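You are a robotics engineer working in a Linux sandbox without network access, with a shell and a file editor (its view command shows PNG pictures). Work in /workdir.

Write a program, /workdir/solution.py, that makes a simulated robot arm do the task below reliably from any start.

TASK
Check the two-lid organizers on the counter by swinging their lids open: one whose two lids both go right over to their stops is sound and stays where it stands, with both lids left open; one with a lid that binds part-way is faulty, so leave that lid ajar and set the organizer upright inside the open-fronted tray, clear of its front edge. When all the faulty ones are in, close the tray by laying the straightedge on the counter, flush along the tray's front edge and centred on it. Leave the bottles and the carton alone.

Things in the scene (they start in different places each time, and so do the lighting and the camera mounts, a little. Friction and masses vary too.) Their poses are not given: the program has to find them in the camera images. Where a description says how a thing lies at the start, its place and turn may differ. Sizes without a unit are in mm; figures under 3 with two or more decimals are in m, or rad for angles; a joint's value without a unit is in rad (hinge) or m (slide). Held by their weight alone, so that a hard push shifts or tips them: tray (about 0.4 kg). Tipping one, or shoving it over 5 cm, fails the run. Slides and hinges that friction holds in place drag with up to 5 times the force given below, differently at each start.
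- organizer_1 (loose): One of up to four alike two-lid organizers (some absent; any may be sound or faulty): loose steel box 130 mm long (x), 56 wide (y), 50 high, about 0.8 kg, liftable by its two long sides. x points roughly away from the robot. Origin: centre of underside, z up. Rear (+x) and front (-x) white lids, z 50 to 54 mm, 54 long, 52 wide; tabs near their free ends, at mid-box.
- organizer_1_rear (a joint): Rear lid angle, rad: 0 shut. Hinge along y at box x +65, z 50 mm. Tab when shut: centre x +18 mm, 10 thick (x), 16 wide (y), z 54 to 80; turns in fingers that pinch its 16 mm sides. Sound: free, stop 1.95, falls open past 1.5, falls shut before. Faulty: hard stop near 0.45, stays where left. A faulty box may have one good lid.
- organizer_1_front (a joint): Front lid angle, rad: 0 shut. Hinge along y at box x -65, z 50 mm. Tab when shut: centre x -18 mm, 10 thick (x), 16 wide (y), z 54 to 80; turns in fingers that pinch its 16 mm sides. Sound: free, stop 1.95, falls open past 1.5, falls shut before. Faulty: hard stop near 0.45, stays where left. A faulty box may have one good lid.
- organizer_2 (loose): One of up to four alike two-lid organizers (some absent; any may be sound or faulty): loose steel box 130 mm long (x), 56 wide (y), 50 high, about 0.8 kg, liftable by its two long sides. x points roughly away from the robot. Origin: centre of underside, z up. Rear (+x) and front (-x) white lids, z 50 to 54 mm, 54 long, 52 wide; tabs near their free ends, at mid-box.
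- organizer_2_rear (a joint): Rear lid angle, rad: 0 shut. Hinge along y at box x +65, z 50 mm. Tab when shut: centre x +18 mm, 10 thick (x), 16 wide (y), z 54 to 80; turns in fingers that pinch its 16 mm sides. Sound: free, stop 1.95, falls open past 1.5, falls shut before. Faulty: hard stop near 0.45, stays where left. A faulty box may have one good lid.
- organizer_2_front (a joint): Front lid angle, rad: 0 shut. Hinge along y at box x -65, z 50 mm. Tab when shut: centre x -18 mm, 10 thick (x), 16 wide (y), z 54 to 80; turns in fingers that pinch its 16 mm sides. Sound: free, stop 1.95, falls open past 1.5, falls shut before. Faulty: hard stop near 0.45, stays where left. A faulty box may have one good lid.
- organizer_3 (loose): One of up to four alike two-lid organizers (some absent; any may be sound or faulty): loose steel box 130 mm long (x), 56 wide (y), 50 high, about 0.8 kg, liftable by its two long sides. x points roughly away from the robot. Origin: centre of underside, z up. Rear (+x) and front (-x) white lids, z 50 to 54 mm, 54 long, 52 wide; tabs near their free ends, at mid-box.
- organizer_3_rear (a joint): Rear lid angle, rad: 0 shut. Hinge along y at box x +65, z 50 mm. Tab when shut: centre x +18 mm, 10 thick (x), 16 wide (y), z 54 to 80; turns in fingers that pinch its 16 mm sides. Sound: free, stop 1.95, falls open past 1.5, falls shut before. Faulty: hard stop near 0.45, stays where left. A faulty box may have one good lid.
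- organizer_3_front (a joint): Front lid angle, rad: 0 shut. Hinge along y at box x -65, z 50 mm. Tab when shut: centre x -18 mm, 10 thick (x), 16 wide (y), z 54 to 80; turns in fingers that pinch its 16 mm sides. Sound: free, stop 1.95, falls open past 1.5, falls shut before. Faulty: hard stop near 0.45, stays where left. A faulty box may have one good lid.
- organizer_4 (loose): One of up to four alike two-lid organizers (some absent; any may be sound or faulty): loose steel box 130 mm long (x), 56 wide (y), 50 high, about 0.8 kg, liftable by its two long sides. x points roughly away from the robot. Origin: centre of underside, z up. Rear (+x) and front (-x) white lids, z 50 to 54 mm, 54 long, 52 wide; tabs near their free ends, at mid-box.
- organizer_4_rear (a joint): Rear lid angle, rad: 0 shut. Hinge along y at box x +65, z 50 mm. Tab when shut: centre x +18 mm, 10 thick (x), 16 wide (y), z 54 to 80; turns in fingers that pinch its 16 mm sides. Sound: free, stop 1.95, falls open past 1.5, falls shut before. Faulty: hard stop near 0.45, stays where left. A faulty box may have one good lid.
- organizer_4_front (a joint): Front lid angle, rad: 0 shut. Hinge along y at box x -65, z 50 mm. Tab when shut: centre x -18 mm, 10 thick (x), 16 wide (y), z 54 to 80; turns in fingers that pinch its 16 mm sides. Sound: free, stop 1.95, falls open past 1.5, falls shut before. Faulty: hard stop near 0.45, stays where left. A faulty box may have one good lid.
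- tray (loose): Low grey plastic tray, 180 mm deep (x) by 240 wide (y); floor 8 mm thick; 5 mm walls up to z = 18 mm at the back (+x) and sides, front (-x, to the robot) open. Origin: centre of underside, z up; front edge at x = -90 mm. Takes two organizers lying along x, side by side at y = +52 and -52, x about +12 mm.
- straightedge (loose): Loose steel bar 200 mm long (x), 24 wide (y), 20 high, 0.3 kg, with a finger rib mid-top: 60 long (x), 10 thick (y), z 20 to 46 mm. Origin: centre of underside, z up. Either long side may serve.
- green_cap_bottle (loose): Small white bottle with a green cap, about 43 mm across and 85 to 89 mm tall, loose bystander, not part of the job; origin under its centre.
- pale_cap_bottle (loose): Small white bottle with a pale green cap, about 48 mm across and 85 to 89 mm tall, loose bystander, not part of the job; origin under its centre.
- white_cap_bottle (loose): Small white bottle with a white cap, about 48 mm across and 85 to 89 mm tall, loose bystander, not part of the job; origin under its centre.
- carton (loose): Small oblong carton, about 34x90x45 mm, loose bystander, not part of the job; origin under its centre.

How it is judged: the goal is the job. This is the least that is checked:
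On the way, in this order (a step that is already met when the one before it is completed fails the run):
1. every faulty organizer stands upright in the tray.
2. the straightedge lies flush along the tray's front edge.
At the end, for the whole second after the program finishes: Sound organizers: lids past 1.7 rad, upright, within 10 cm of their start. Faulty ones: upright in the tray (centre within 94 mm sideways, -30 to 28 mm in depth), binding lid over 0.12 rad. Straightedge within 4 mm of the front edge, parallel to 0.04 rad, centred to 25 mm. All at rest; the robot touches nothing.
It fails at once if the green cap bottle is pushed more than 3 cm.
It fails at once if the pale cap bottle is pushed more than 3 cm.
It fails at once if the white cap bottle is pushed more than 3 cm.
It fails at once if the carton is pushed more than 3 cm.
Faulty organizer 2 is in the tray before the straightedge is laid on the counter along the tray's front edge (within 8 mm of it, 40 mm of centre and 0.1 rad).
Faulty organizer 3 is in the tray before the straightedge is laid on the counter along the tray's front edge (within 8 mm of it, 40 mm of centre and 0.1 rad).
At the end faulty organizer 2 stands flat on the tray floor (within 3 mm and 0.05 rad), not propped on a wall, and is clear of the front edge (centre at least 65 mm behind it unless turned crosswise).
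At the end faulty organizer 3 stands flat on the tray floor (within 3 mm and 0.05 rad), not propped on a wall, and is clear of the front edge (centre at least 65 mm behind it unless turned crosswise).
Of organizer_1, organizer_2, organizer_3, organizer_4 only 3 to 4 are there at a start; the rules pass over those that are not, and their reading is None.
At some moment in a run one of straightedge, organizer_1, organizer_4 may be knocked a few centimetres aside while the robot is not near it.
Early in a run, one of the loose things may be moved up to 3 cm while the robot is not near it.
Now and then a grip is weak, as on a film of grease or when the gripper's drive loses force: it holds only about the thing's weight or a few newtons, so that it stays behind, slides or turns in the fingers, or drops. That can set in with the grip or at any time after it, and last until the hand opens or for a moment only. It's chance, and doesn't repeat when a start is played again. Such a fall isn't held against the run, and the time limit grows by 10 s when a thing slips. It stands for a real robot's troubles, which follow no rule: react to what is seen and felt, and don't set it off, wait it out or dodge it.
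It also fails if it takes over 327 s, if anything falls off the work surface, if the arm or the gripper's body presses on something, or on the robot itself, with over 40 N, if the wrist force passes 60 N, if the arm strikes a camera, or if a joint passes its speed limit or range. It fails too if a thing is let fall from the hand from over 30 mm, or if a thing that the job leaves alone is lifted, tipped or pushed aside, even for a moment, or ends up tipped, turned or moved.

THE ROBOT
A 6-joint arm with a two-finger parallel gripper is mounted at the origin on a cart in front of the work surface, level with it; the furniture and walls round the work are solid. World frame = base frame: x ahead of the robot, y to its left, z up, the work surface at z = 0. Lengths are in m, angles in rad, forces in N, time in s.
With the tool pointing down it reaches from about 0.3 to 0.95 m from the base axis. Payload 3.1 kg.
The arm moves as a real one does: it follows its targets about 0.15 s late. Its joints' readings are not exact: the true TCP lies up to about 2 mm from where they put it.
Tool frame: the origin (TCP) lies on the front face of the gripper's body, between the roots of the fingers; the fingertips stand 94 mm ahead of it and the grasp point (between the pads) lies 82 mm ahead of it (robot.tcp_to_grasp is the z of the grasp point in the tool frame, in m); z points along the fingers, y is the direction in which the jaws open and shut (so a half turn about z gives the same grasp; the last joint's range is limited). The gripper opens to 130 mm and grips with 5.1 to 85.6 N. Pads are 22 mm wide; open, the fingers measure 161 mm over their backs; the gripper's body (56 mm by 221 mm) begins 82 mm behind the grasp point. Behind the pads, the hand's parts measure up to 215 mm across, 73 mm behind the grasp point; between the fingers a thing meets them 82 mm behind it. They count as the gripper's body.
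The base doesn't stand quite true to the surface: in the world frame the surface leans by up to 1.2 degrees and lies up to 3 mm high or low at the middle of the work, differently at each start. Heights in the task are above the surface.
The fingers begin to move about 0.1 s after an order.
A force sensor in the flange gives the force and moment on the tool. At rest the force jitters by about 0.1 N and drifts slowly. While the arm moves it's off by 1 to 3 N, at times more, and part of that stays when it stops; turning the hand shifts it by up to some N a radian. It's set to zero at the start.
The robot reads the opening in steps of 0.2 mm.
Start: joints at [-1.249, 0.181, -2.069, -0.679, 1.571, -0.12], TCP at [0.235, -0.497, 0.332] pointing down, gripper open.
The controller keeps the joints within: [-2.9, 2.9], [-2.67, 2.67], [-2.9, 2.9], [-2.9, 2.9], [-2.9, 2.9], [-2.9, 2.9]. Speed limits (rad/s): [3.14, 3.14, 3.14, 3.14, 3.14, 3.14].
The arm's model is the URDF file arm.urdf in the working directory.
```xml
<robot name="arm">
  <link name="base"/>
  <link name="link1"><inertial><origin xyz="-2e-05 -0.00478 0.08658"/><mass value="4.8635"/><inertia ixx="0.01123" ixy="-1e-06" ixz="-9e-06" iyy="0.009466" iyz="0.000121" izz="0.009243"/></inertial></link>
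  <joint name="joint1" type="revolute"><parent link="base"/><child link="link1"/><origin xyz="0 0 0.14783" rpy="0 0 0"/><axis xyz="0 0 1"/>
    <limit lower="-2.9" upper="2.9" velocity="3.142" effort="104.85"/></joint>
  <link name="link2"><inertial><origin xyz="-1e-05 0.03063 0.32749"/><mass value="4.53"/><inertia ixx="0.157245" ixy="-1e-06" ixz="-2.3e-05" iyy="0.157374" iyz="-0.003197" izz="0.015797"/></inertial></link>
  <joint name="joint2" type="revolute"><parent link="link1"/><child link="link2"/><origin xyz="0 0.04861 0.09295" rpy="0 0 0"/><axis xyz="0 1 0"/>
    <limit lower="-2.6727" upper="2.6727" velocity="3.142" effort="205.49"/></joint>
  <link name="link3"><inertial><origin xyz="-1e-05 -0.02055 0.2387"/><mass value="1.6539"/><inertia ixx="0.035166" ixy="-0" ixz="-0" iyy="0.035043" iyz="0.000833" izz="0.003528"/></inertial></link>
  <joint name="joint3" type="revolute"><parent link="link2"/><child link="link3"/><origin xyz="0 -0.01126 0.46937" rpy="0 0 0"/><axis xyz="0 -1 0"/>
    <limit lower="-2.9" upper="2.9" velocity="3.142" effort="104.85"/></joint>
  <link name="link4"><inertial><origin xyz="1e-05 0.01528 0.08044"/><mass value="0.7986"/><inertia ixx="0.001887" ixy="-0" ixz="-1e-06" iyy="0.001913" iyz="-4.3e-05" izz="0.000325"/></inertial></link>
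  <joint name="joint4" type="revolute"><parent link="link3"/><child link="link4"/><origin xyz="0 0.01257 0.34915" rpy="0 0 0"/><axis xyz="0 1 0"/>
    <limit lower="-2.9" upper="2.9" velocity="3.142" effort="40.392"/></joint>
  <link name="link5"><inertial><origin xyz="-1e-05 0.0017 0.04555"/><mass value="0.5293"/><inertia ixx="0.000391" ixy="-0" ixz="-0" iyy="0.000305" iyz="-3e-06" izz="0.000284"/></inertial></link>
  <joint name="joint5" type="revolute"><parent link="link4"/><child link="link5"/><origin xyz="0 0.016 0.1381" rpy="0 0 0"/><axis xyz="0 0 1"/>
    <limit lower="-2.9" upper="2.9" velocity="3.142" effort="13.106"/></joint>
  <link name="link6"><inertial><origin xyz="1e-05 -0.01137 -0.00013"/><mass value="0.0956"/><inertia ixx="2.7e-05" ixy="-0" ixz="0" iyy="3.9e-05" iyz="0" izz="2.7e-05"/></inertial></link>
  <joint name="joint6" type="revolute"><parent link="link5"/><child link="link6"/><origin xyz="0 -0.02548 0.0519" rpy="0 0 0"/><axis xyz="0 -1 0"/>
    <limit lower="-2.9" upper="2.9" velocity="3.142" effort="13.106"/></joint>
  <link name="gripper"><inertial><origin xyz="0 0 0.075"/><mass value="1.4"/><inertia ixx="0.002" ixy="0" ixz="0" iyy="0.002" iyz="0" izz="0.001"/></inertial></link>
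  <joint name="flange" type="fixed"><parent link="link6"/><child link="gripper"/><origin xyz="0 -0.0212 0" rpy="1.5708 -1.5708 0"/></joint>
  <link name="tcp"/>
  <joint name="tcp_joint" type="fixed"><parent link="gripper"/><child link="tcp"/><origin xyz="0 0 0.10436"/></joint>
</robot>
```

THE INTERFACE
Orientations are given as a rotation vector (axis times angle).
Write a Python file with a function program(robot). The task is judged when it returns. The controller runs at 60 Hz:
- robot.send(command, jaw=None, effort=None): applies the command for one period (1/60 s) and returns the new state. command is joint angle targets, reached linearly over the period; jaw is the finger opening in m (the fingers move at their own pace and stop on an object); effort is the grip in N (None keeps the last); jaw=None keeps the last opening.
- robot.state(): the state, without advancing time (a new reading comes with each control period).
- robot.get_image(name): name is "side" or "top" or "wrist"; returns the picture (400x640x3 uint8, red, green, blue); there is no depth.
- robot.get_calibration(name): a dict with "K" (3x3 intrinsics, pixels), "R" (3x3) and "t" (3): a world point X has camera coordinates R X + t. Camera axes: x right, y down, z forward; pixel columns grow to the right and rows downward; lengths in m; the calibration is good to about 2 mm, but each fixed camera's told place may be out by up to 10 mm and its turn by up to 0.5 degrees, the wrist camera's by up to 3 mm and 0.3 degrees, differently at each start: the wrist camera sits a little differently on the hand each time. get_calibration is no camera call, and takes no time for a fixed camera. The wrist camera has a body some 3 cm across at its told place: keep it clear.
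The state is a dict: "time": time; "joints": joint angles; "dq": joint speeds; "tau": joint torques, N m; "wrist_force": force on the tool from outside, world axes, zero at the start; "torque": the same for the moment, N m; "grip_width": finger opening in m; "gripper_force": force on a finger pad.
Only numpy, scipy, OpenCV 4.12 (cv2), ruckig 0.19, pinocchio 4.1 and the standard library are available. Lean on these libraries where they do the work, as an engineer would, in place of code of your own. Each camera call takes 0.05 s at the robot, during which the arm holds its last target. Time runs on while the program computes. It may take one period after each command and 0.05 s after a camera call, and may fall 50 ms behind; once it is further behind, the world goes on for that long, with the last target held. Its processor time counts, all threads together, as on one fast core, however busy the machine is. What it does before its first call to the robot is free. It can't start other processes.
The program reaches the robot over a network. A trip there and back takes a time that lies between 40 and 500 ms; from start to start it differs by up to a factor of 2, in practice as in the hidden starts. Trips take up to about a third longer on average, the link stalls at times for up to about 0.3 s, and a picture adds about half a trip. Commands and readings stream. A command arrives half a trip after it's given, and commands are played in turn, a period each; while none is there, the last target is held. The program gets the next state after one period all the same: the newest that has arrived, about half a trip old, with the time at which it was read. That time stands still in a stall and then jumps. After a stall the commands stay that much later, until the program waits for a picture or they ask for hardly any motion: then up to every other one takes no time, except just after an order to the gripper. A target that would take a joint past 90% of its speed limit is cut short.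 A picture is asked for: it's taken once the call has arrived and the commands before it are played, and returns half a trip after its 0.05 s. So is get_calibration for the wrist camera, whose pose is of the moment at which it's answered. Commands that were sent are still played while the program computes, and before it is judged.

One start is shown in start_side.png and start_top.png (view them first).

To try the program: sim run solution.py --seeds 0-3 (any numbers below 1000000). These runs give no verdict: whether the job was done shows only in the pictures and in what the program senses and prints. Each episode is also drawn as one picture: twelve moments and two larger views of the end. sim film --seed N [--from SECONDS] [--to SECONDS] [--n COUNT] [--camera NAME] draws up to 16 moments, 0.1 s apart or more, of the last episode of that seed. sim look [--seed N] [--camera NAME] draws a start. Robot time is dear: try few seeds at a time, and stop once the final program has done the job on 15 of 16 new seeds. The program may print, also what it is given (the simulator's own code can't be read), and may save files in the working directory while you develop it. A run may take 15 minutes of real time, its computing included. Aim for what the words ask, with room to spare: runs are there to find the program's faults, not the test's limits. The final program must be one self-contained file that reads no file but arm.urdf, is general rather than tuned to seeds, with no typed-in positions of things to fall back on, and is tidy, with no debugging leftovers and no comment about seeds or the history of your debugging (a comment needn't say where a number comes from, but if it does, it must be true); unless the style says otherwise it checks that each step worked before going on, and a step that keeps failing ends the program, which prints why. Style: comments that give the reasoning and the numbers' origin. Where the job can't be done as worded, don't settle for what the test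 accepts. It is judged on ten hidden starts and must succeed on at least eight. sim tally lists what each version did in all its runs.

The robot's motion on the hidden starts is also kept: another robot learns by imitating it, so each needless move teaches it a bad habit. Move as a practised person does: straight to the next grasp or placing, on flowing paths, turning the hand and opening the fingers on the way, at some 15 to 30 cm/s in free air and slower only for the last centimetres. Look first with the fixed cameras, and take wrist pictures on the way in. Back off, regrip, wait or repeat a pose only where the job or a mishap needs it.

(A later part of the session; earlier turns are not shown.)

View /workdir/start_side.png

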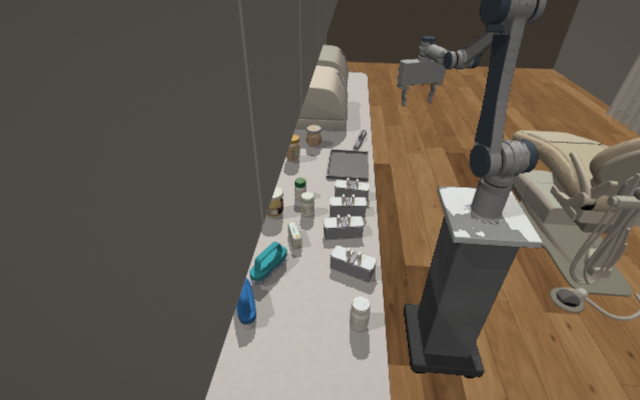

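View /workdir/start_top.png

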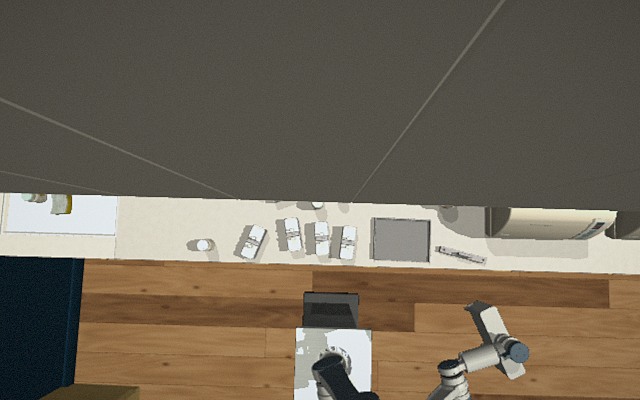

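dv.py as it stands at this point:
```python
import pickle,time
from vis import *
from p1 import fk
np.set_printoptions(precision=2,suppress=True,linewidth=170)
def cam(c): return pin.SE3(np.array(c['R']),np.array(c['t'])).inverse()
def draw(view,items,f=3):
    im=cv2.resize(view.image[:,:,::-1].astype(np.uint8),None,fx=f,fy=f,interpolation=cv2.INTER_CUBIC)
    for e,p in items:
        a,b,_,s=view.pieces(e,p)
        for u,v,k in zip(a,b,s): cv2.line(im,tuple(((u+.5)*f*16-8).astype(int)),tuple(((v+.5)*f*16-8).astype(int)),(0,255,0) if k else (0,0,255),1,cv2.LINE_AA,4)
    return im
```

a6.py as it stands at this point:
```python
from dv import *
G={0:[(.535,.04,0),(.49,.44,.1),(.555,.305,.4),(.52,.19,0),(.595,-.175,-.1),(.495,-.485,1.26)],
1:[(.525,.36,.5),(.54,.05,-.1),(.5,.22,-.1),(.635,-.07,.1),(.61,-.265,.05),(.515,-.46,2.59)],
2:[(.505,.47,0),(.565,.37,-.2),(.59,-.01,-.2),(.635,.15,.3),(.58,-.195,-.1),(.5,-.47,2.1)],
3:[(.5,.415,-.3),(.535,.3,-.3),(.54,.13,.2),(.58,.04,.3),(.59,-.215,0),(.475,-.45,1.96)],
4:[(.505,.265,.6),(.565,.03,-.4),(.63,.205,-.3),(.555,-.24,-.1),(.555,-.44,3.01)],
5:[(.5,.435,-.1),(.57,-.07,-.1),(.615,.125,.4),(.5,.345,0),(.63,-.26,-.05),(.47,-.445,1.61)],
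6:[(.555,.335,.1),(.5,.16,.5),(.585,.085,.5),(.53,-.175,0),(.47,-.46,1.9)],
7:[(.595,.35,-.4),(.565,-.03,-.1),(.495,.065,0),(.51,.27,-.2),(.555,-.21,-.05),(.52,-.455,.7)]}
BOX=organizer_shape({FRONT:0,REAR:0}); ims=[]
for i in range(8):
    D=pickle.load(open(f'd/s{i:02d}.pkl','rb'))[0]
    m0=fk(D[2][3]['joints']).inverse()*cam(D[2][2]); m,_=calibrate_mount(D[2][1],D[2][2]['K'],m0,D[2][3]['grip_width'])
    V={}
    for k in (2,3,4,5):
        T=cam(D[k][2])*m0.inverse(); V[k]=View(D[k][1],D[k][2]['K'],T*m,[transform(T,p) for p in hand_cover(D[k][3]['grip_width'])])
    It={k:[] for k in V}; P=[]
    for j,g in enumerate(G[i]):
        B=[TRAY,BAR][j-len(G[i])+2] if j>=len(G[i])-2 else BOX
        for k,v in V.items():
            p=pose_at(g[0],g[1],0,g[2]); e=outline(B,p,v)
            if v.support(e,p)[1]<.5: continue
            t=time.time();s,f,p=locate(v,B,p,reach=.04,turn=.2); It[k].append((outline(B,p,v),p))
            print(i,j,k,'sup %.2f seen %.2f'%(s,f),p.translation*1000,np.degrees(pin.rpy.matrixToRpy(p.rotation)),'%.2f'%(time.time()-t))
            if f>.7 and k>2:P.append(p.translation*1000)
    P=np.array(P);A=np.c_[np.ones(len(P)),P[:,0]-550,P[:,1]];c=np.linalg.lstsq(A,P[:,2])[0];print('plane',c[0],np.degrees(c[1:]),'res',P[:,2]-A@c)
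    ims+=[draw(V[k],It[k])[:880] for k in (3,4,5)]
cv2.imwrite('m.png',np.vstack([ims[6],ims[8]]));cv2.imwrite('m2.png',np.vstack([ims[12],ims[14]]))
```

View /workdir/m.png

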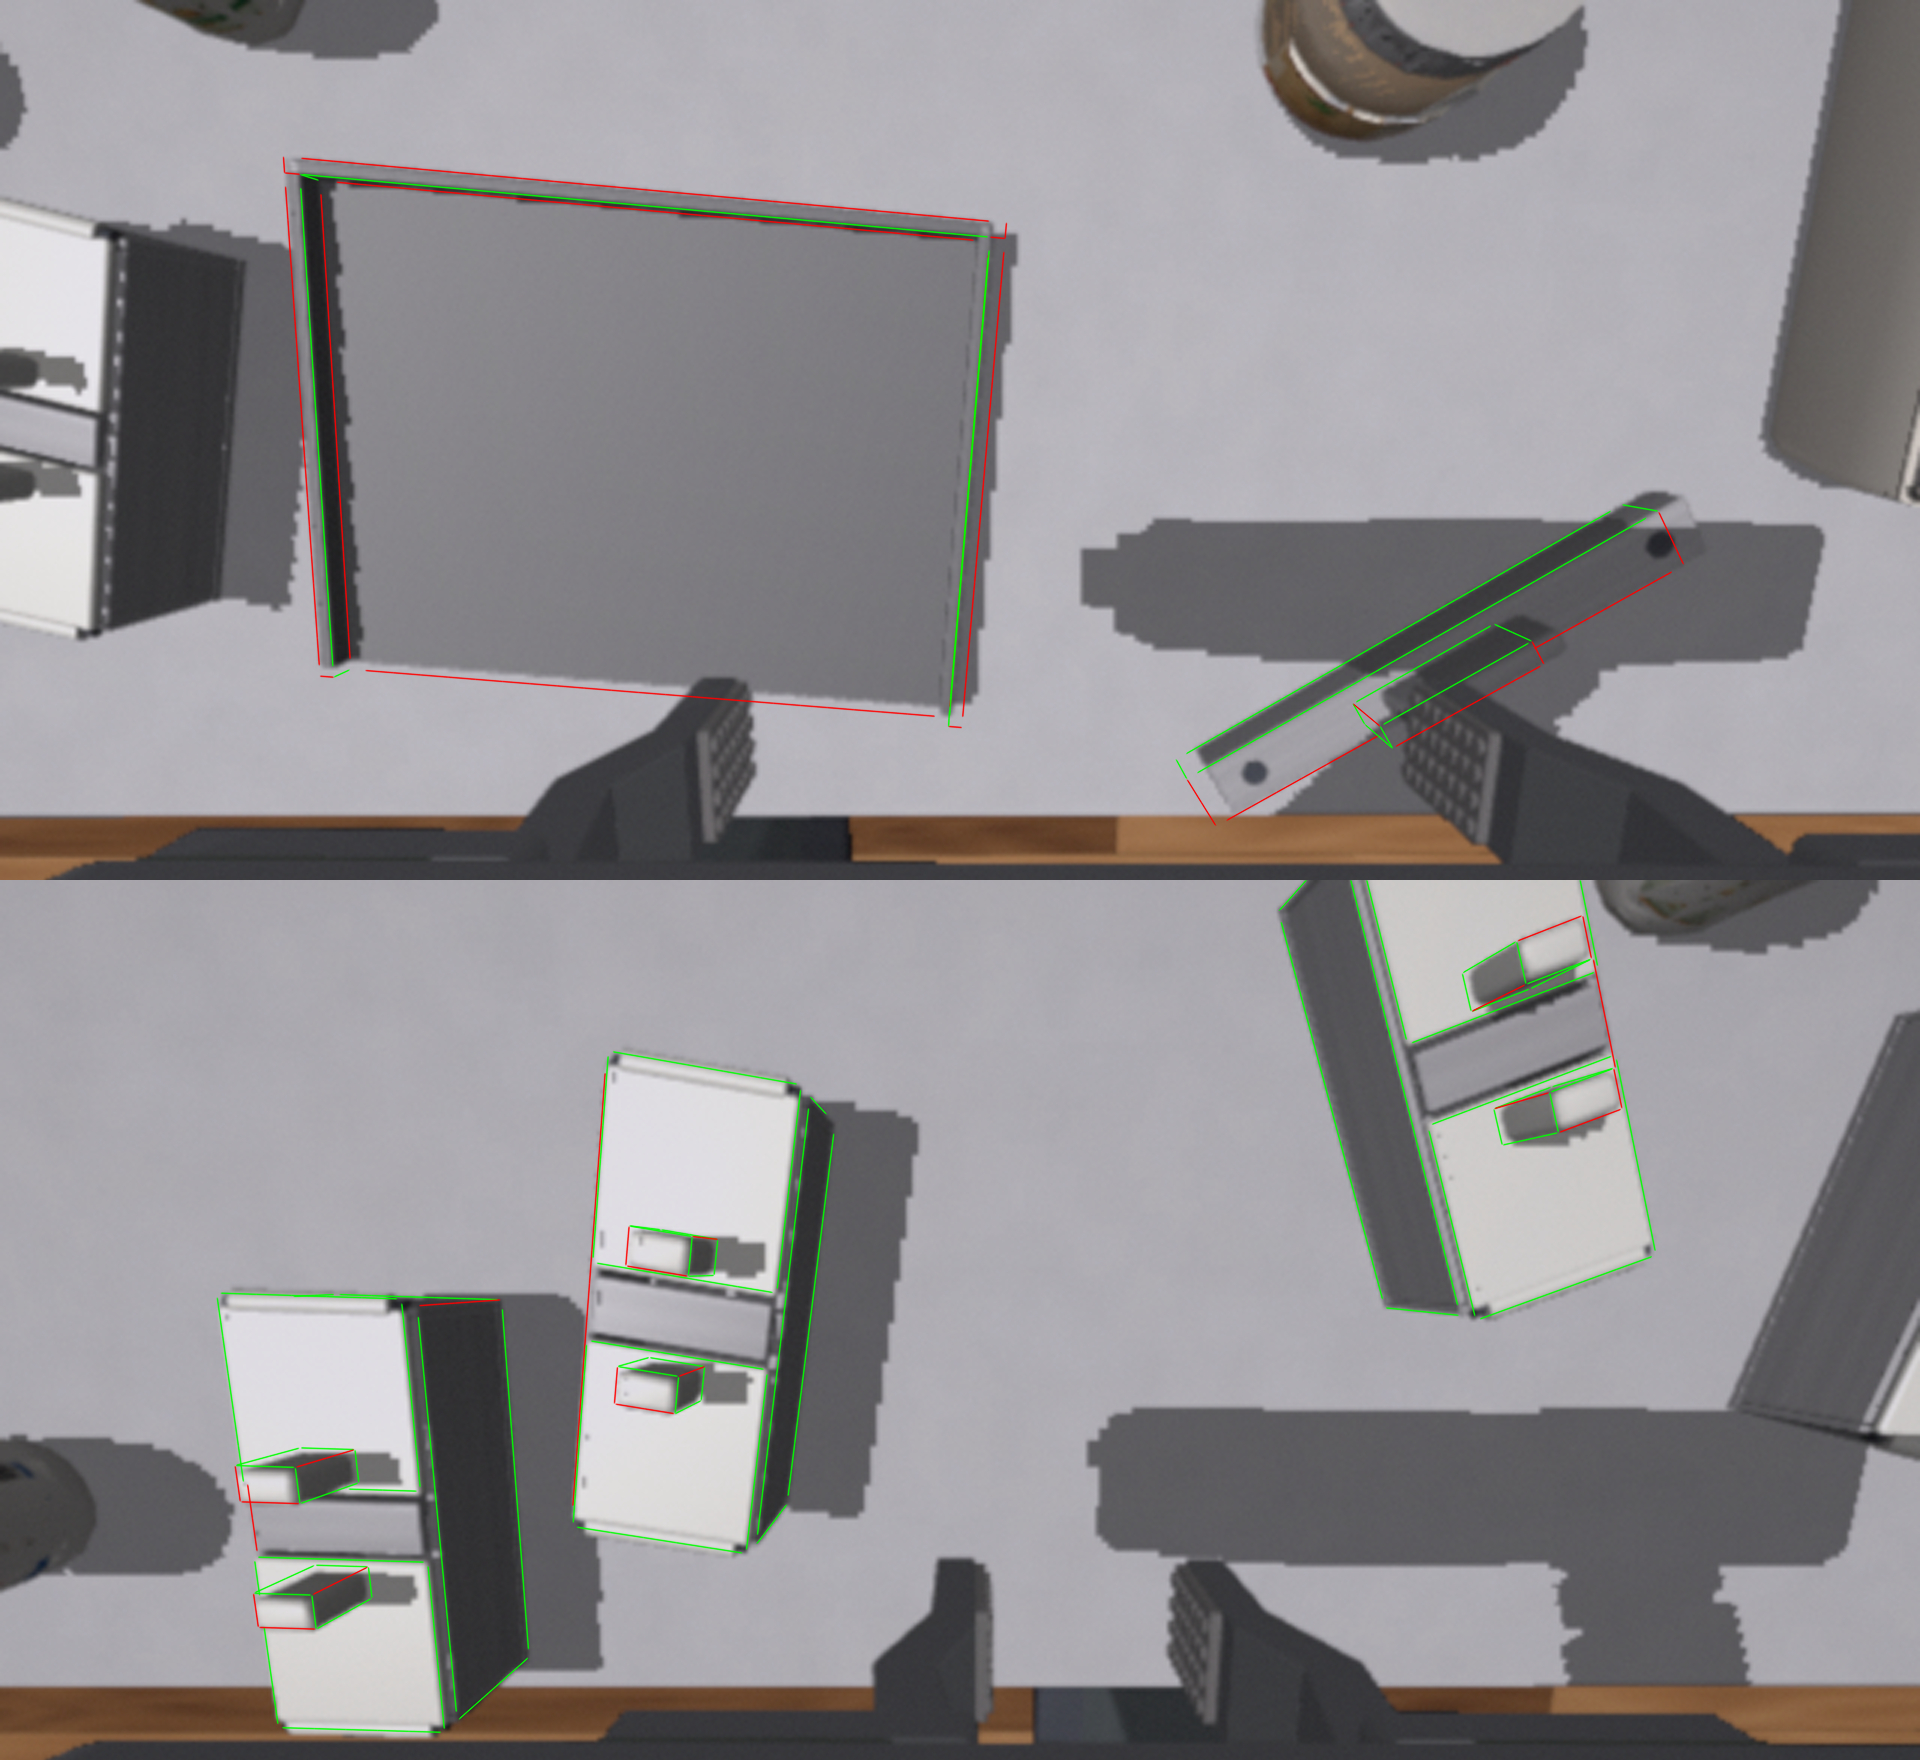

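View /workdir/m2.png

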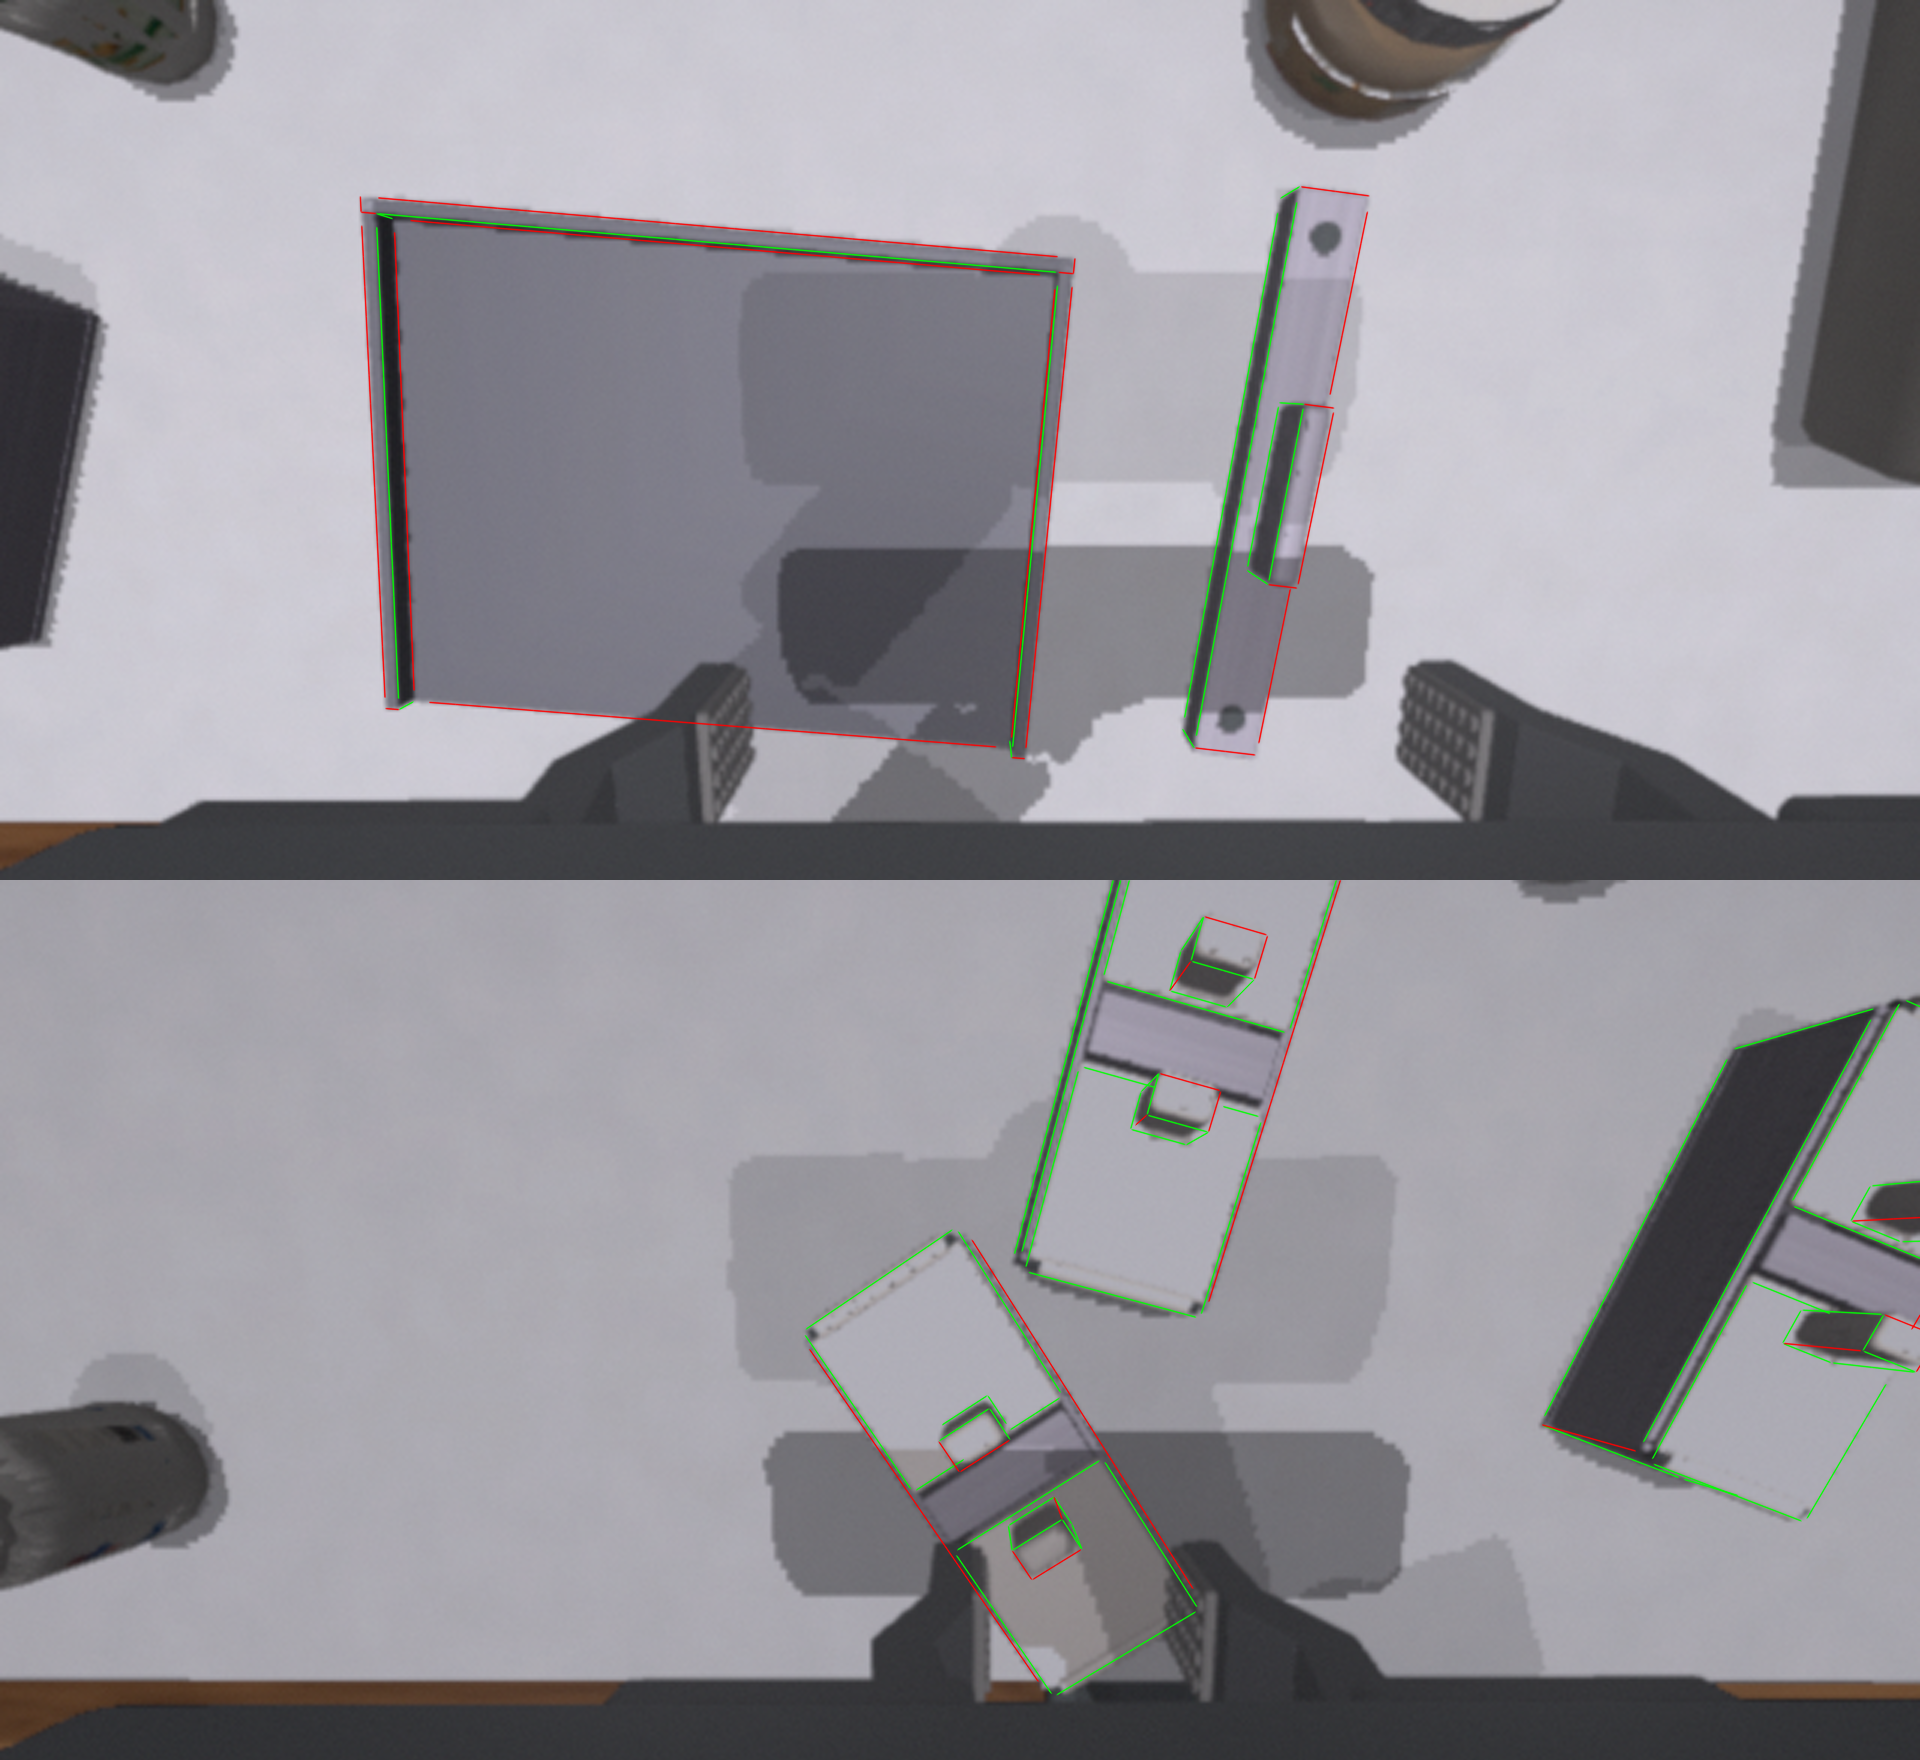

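```bash
cd /workdir; python3 - <<'E'
s=open('a6.py').read()
s=s.replace("            if f>.7 and k>2","""            if B is BOX and f>.85:
                for z in (50,54,80):
                    X=transform(p,grid(np.arange(-80,80,.125),np.arange(-35,35,.125),[z])*MM); uv=v.project(X).reshape(1280,560,2).astype('f4')
                    if abs(v.project(p.translation)[0]-320)<130: ACC[z].append(cv2.remap(v.image,uv,None,cv2.INTER_CUBIC).mean(2))
            if f>.7 and k>2""").replace("ims=[]","ims=[];ACC={50:[],54:[],80:[]}").replace("print(i,j","(i,j")
s+="""
o=[]
for z in ACC:
    a=np.mean([x/np.percentile(x,80) for x in ACC[z]],0); o.append(np.clip(a*230,0,255))
    if z==54:
        print(len(ACC[z])); pr=a[:,[*range(130,180),*range(380,430)]].mean(1); g=np.diff(pr); print([(round(-80+.125*(i+.5),1),round(g[i]*100,1)) for i in range(1,len(g)-1) if abs(g[i])>.003 and abs(g[i])>=max(abs(g[i-1]),abs(g[i+1]))])
        pr=a[[*range(200,400),*range(880,1080)]].mean(0); g=np.diff(pr); print([(round(-35+.125*(i+.5),1),round(g[i]*100,1)) for i in range(1,len(g)-1) if abs(g[i])>.003 and abs(g[i])>=max(abs(g[i-1]),abs(g[i+1]))])
cv2.imwrite('m.png',np.hstack(o))
"""
exec(s)
E
```

View /workdir/m.png

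```text
plane -0.4634512953748097 [1.28 0.59] res [ 1.74  0.3   0.66 -0.8   1.52 -3.1   0.09 -0.4 ]
plane -2.842820647256539 [-1.59 -0.18] res [ 0.89  0.72  1.63 -3.56  1.52 -2.3   1.93 -0.83]
plane -5.441991213496382 [0.68 0.53] res [ 0.58  0.22 -2.22 -3.3   0.52  7.21 -3.01]
plane -6.976714001523193 [2.22 0.06] res [ 0.3   1.09 -1.   -1.74  2.12 -1.07  0.    0.31]
plane 1.4033697211752132 [-1.12 -0.08] res [-1.26  1.    0.4  -0.24  0.14 -0.34  1.22 -0.91]
plane -4.9151381773625715 [-0.26  0.55] res [ 0.96  0.   -2.04 -1.62  3.1  -1.17  0.76]
plane 0.7049290816691767 [ 0.74 -0.08] res [ 0.66  0.29 -0.91 -1.9   0.95  1.29 -0.38]
plane -2.672052769343821 [-0.91  0.51] res [-0.61  1.21 -0.32 -0.45  0.8  -0.45 -0.17]
23
[(-67.7, np.float32(0.6)), (-67.4, np.float32(0.6)), (-62.6, np.float32(0.4)), (-10.4, np.float32(-2.8)), (-8.1, np.float32(2.2)), (7.6, np.float32(-2.2)), (9.9, np.float32(3.3)), (22.2, np.float32(0.3)), (22.4, np.float32(0.3)), (56.2, np.float32(-0.3)), (60.7, np.float32(-0.3)), (62.6, np.float32(-0.7)), (64.2, np.float32(0.6)), (67.4, np.float32(-1.1))]
[(-33.6, np.float32(-0.5)), (-29.1, np.float32(1.2)), (-27.4, np.float32(-0.5)), (-25.8, np.float32(2.2)), (25.7, np.float32(-1.7)), (27.3, np.float32(0.7)), (28.9, np.float32(-0.6))]
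[ WARN:0@16.235] global loadsave.cpp:1063 imwrite_ Unsupported depth image for selected encoder is fallbacked to CV_8U.
```

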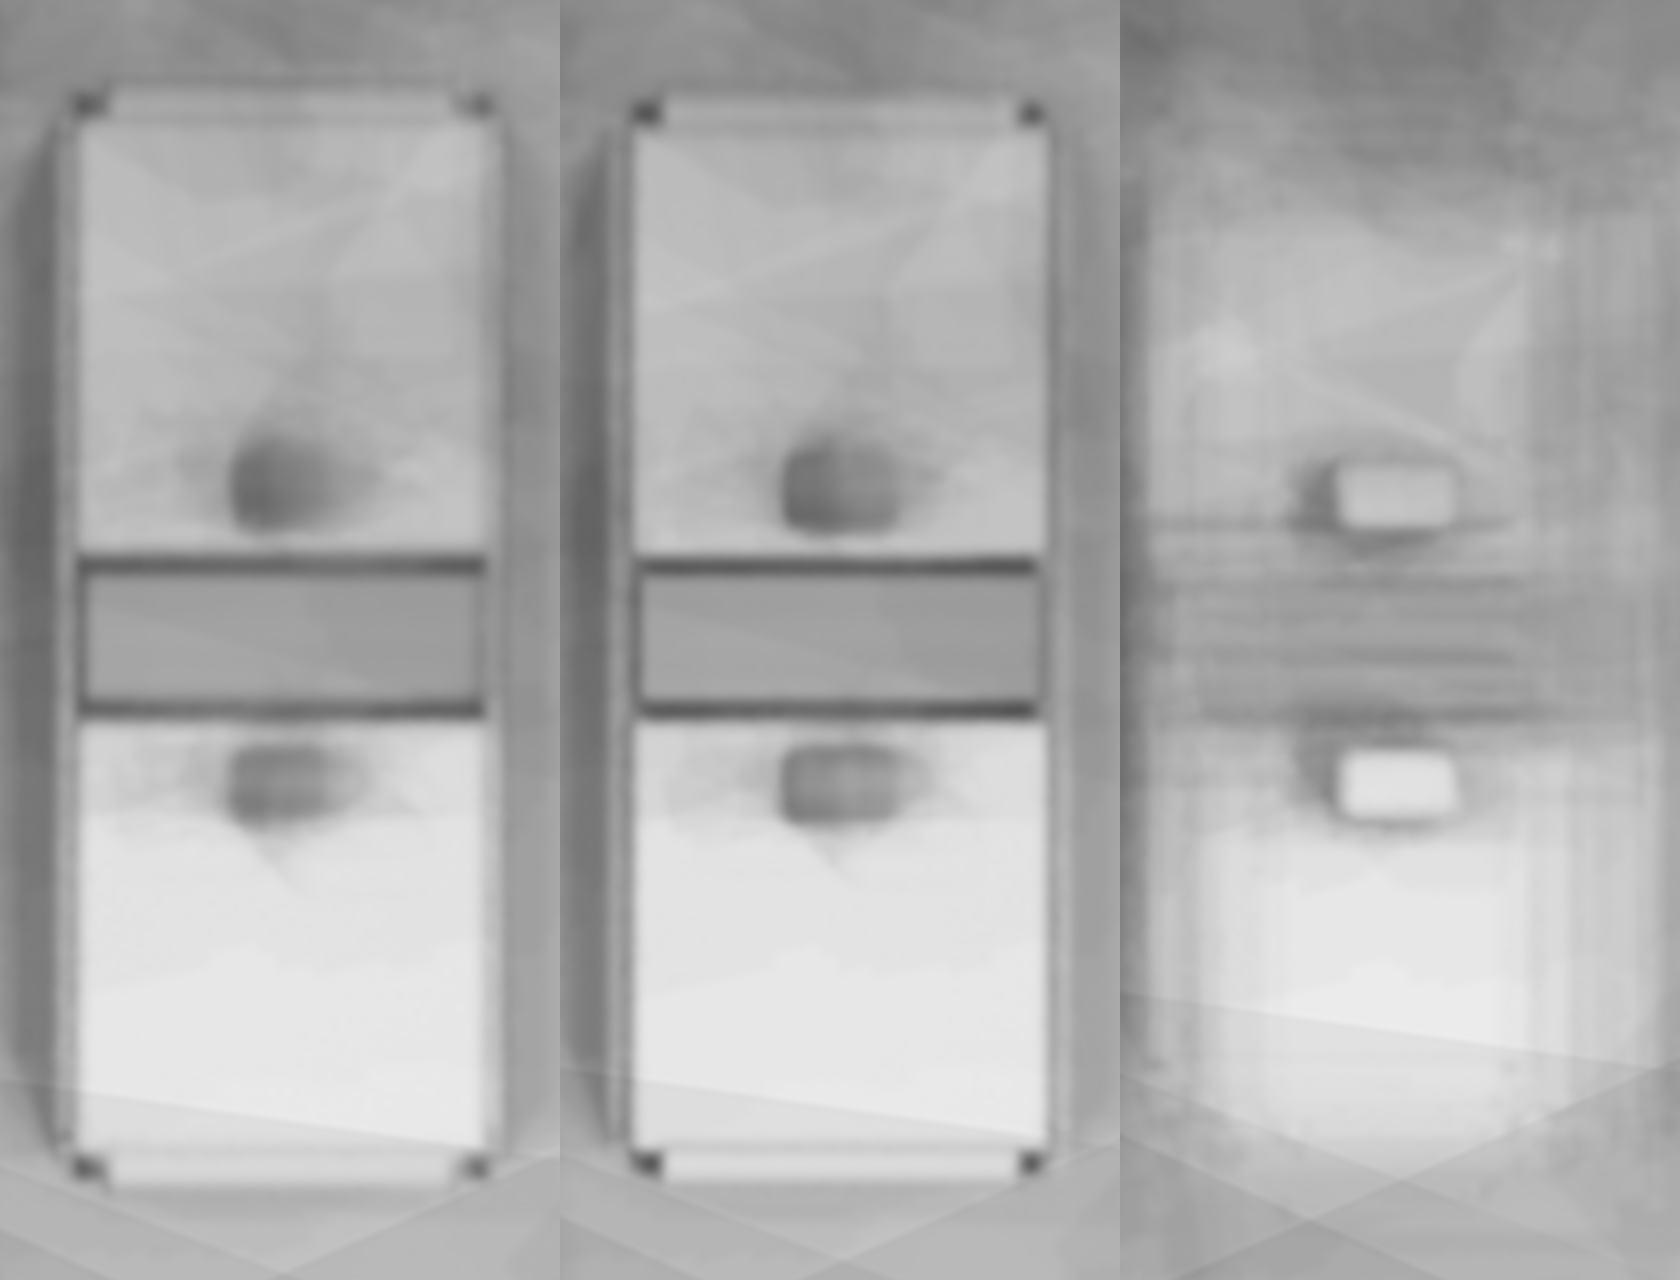

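```bash
cd /workdir; cat > a7.py <<'E'
from dv import *
for i in (0,6):
    D,L=pickle.load(open(f'd/s{i:02d}.pkl','rb'))
    for k in list(range(99,198,4))+[197,198,199]:
        q,s=L[k]; print(k,round(s['time'],3),fk(q).translation*1000,(fk(s['joints']).translation-fk(q).translation)*1000,s['wrist_force'],s['torque'],round(s['grip_width']*1000,1),round(s['gripper_force'],1))
    for k in (3,4,5): print((fk(D[k][3]['joints']).translation-fk(L[[98,197,-1][k-3]][0]).translation)*1000)
E
python3 a7.py
```

```text
99 2.683 [ 520. -360.  270.] [-0.07 -0.1   0.06] [-9.73 -3.74 -0.78] [-0.11  0.34  0.08] 130.1 0.0
103 2.75 [ 520.14 -359.62  269.96] [-0.22 -0.49  0.08] [-9.9  -3.64 -0.78] [-0.13  0.34  0.08] 130.1 0.0
107 2.817 [ 521.05 -357.17  269.74] [-1.13 -2.95  0.29] [-9.54 -3.8  -0.84] [-0.12  0.33  0.08] 130.1 0.0
111 2.883 [ 523.22 -351.15  269.18] [-3.31 -8.98  0.85] [-9.75 -3.77 -0.8 ] [-0.11  0.34  0.08] 128.9 0.0
115 2.95 [ 526.85 -340.64  268.22] [ -6.84 -19.39   1.85] [-9.62 -3.72 -0.59] [-0.14  0.34  0.09] 115.8 0.0
119 3.017 [ 531.76 -325.2   266.83] [-11.34 -34.39   3.4 ] [-9.99 -4.24 -0.64] [-0.13  0.34  0.08] 97.5 0.0
123 3.083 [ 537.54 -304.83  265.01] [-16.17 -53.29   5.31] [-10.9   -7.11   0.63] [-0.49  0.5   0.07] 79.0 0.0
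127 3.15 [ 543.51 -279.92  262.83] [-19.27 -70.16   5.8 ] [-9.71 -4.97 -1.08] [-0.23  0.36  0.08] 72.1 0.0
131 3.208 [ 548.94 -251.22  260.36] [-21.28 -88.21   6.89] [-10.36  -5.98  -0.54] [-0.25  0.35  0.08] 70.6 0.0
135 3.283 [ 553.13 -219.79  257.7 ] [ -19.66 -101.09    7.94] [-9.39 -5.5  -0.52] [-0.25  0.36  0.07] 70.2 0.0
139 3.35 [ 555.57 -186.86  254.97] [ -16.23 -112.84    8.88] [-10.08  -6.91   0.1 ] [-0.26  0.33  0.08] 70.0 0.0
143 3.417 [ 556.01 -153.79  252.26] [ -10.8  -120.54    9.42] [-10.69  -5.52   0.34] [-0.23  0.3   0.07] 70.0 0.0
147 3.483 [ 554.5  -121.91  249.69] [  -4.07 -123.55    9.58] [-9.09 -3.23 -0.77] [-0.18  0.3   0.08] 70.0 0.0
151 3.55 [551.38 -92.46 247.33] [   2.96 -121.73    9.36] [-8.64 -5.19 -1.67] [-0.15  0.3   0.09] 70.0 0.0
155 3.617 [547.18 -66.41 245.26] [   9.37 -115.08    8.8 ] [-9.56 -4.86 -1.87] [-0.18  0.29  0.07] 70.0 0.0
159 3.683 [542.58 -44.5  243.52] [  14.54 -103.21    7.95] [-8.58 -3.71 -0.13] [-0.16  0.28  0.08] 70.0 0.0
163 3.75 [538.2  -27.13 242.15] [ 17.38 -88.84   6.85] [-9.28 -3.69 -1.18] [-0.16  0.32  0.07] 70.0 0.0
167 3.817 [534.57 -14.42 241.14] [ 17.73 -73.12   5.61] [-7.23 -2.66 -0.35] [-0.02  0.28  0.06] 70.0 0.0
171 3.883 [532.    -6.14 240.49] [ 16.06 -56.49   4.3 ] [-8.06 -2.71 -0.58] [-0.01  0.29  0.08] 70.0 0.0
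175 3.942 [530.57  -1.71 240.14] [ 13.53 -42.45   3.19] [-10.08  -1.73  -1.73] [-0.01  0.34  0.08] 70.0 0.0
179 4.017 [530.05  -0.14 240.01] [  9.27 -25.24   1.85] [-10.24  -0.72   0.05] [0.03 0.34 0.07] 70.0 0.0
183 4.083 [530.   0. 240.] [  5.85 -13.43   0.92] [-9.24 -3.13 -0.38] [-0.    0.34  0.09] 70.0 0.0
187 4.15 [530.   0. 240.] [ 3.29 -5.83  0.33] [-9.72 -2.25 -0.48] [-0.01  0.36  0.08] 70.0 0.0
191 4.217 [530.   0. 240.] [ 1.72 -1.93  0.05] [-9.01 -3.   -0.08] [-0.05  0.33  0.08] 70.0 0.0
195 4.283 [530.   0. 240.] [ 0.94 -0.42 -0.01] [-9.13 -3.53 -0.75] [-0.11  0.32  0.08] 70.0 0.0
197 4.317 [530.   0. 240.] [ 0.72 -0.14 -0.01] [-9.18 -3.42 -0.9 ] [-0.12  0.33  0.08] 70.0 0.0
198 4.65 [530.   0. 240.] [ 0.1  -0.07  0.02] [-9.39 -3.78 -0.84] [-0.14  0.33  0.09] 70.0 0.0
199 4.658 [530.     0.01 240.  ] [ 0.1  -0.08  0.02] [-9.48 -3.96 -0.71] [-0.13  0.33  0.08] 70.0 0.0
[-0.06 -0.06  0.07]
[ 0.21 -0.05  0.01]
[-0.07 -0.11  0.11]
99 2.533 [ 520. -360.  270.] [-0.28 -0.38  0.16] [-5.58 -0.98  0.02] [-0.02  0.16 -0.13] 130.1 0.0
103 2.608 [ 520.14 -359.62  269.96] [-0.68 -1.09  0.16] [-5.92 -0.86  0.14] [-0.03  0.17 -0.14] 130.1 0.0
107 2.675 [ 521.05 -357.17  269.74] [-1.85 -3.89  0.36] [-5.62 -0.47 -0.07] [-0.01  0.17 -0.14] 130.1 0.0
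111 2.742 [ 523.22 -351.15  269.18] [ -4.26 -10.25   0.91] [-5.81 -0.69  0.14] [-0.03  0.19 -0.15] 125.2 0.0
115 2.8 [ 526.85 -340.64  268.22] [ -7.91 -20.96   1.95] [-7.62 -3.23 -0.18] [-0.22  0.31 -0.15] 111.5 0.0
119 2.867 [ 531.76 -325.2   266.83] [-10.93 -34.08   3.64] [-6.22 -2.16  0.4 ] [-0.13  0.17 -0.13] 92.6 0.0
123 2.933 [ 537.54 -304.83  265.01] [-14.09 -48.98   4.67] [-6.34 -2.84 -0.06] [-0.17  0.19 -0.14] 76.4 0.0
127 3.0 [ 543.51 -279.92  262.83] [-16.87 -63.69   5.01] [-6.93 -2.71 -0.58] [-0.17  0.22 -0.16] 71.6 0.0
131 3.067 [ 548.94 -251.22  260.36] [-17.69 -77.84   6.03] [-6.64 -2.55  0.16] [-0.16  0.22 -0.16] 70.4 0.0
135 3.133 [ 553.13 -219.79  257.7 ] [-16.31 -90.36   7.09] [-7.23 -1.29  1.32] [-0.19  0.22 -0.15] 70.0 0.0
139 3.2 [ 555.57 -186.86  254.97] [-12.83 -99.94   7.83] [-5.24 -0.99  1.71] [-0.15  0.18 -0.14] 70.0 0.0
143 3.275 [ 556.01 -153.79  252.26] [  -7.04 -102.14    7.93] [-6.42 -3.74  0.33] [-0.14  0.15 -0.14] 70.0 0.0
147 3.333 [ 554.5  -121.91  249.69] [  -1.57 -107.43    8.3 ] [-5.38 -1.55  0.7 ] [-0.11  0.14 -0.15] 70.0 0.0
151 3.408 [551.38 -92.46 247.33] [   4.82 -100.76    7.71] [-5.53 -0.07  1.19] [-0.06  0.11 -0.11] 70.0 0.0
155 3.475 [547.18 -66.41 245.26] [  9.99 -93.93   7.16] [-6.42 -0.85  0.76] [-0.06  0.16 -0.17] 70.0 0.0
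159 3.533 [542.58 -44.5  243.52] [ 14.1  -86.72   6.68] [-5.91 -1.81 -1.2 ] [-0.07  0.17 -0.11] 70.0 0.0
163 3.608 [538.2  -27.13 242.15] [ 15.64 -69.98   5.42] [-6.44 -2.1   1.  ] [-0.08  0.19 -0.12] 70.0 0.0
167 3.675 [534.57 -14.42 241.14] [ 15.3  -56.32   4.34] [-6.04  1.5  -2.4 ] [ 0.09  0.14 -0.15] 70.0 0.0
171 3.733 [532.    -6.14 240.49] [ 13.92 -44.76   3.43] [-5.99 -0.49 -0.37] [ 0.07  0.2  -0.14] 70.0 0.0
175 3.808 [530.57  -1.71 240.14] [ 10.35 -28.53   2.16] [-5.97 -0.25  0.11] [ 0.08  0.18 -0.11] 70.0 0.0
179 3.875 [530.05  -0.14 240.01] [  7.24 -17.16   1.24] [-6.68  0.68  0.11] [ 0.09  0.22 -0.15] 70.0 0.0
183 3.933 [530.   0. 240.] [  4.98 -10.14   0.74] [-5.43  0.52 -0.76] [ 0.05  0.2  -0.15] 70.0 0.0
187 4.008 [530.   0. 240.] [ 2.64 -4.06  0.28] [-6.48 -0.31 -0.21] [ 0.02  0.21 -0.15] 70.0 0.0
191 4.075 [530.   0. 240.] [ 1.37 -1.27  0.06] [-6.29 -0.68  0.64] [-0.01  0.2  -0.13] 70.0 0.0
195 4.133 [530.   0. 240.] [ 0.8  -0.3   0.01] [-5.93 -0.95  0.16] [-0.02  0.18 -0.12] 70.0 0.0
197 4.175 [530.   0. 240.] [ 0.57 -0.07  0.01] [-5.95 -1.07  0.08] [-0.04  0.19 -0.14] 70.0 0.0
198 4.442 [530.   0. 240.] [ 0.11 -0.09  0.02] [-5.92 -1.35  0.03] [-0.04  0.18 -0.13] 70.0 0.0
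199 4.458 [530.     0.01 240.  ] [ 0.1  -0.1   0.02] [-5.75 -1.53 -0.14] [-0.05  0.18 -0.13] 70.0 0.0
[-0.17 -0.16  0.19]
[ 0.19 -0.07  0.02]
[-0.09 -0.07  0.11]
```

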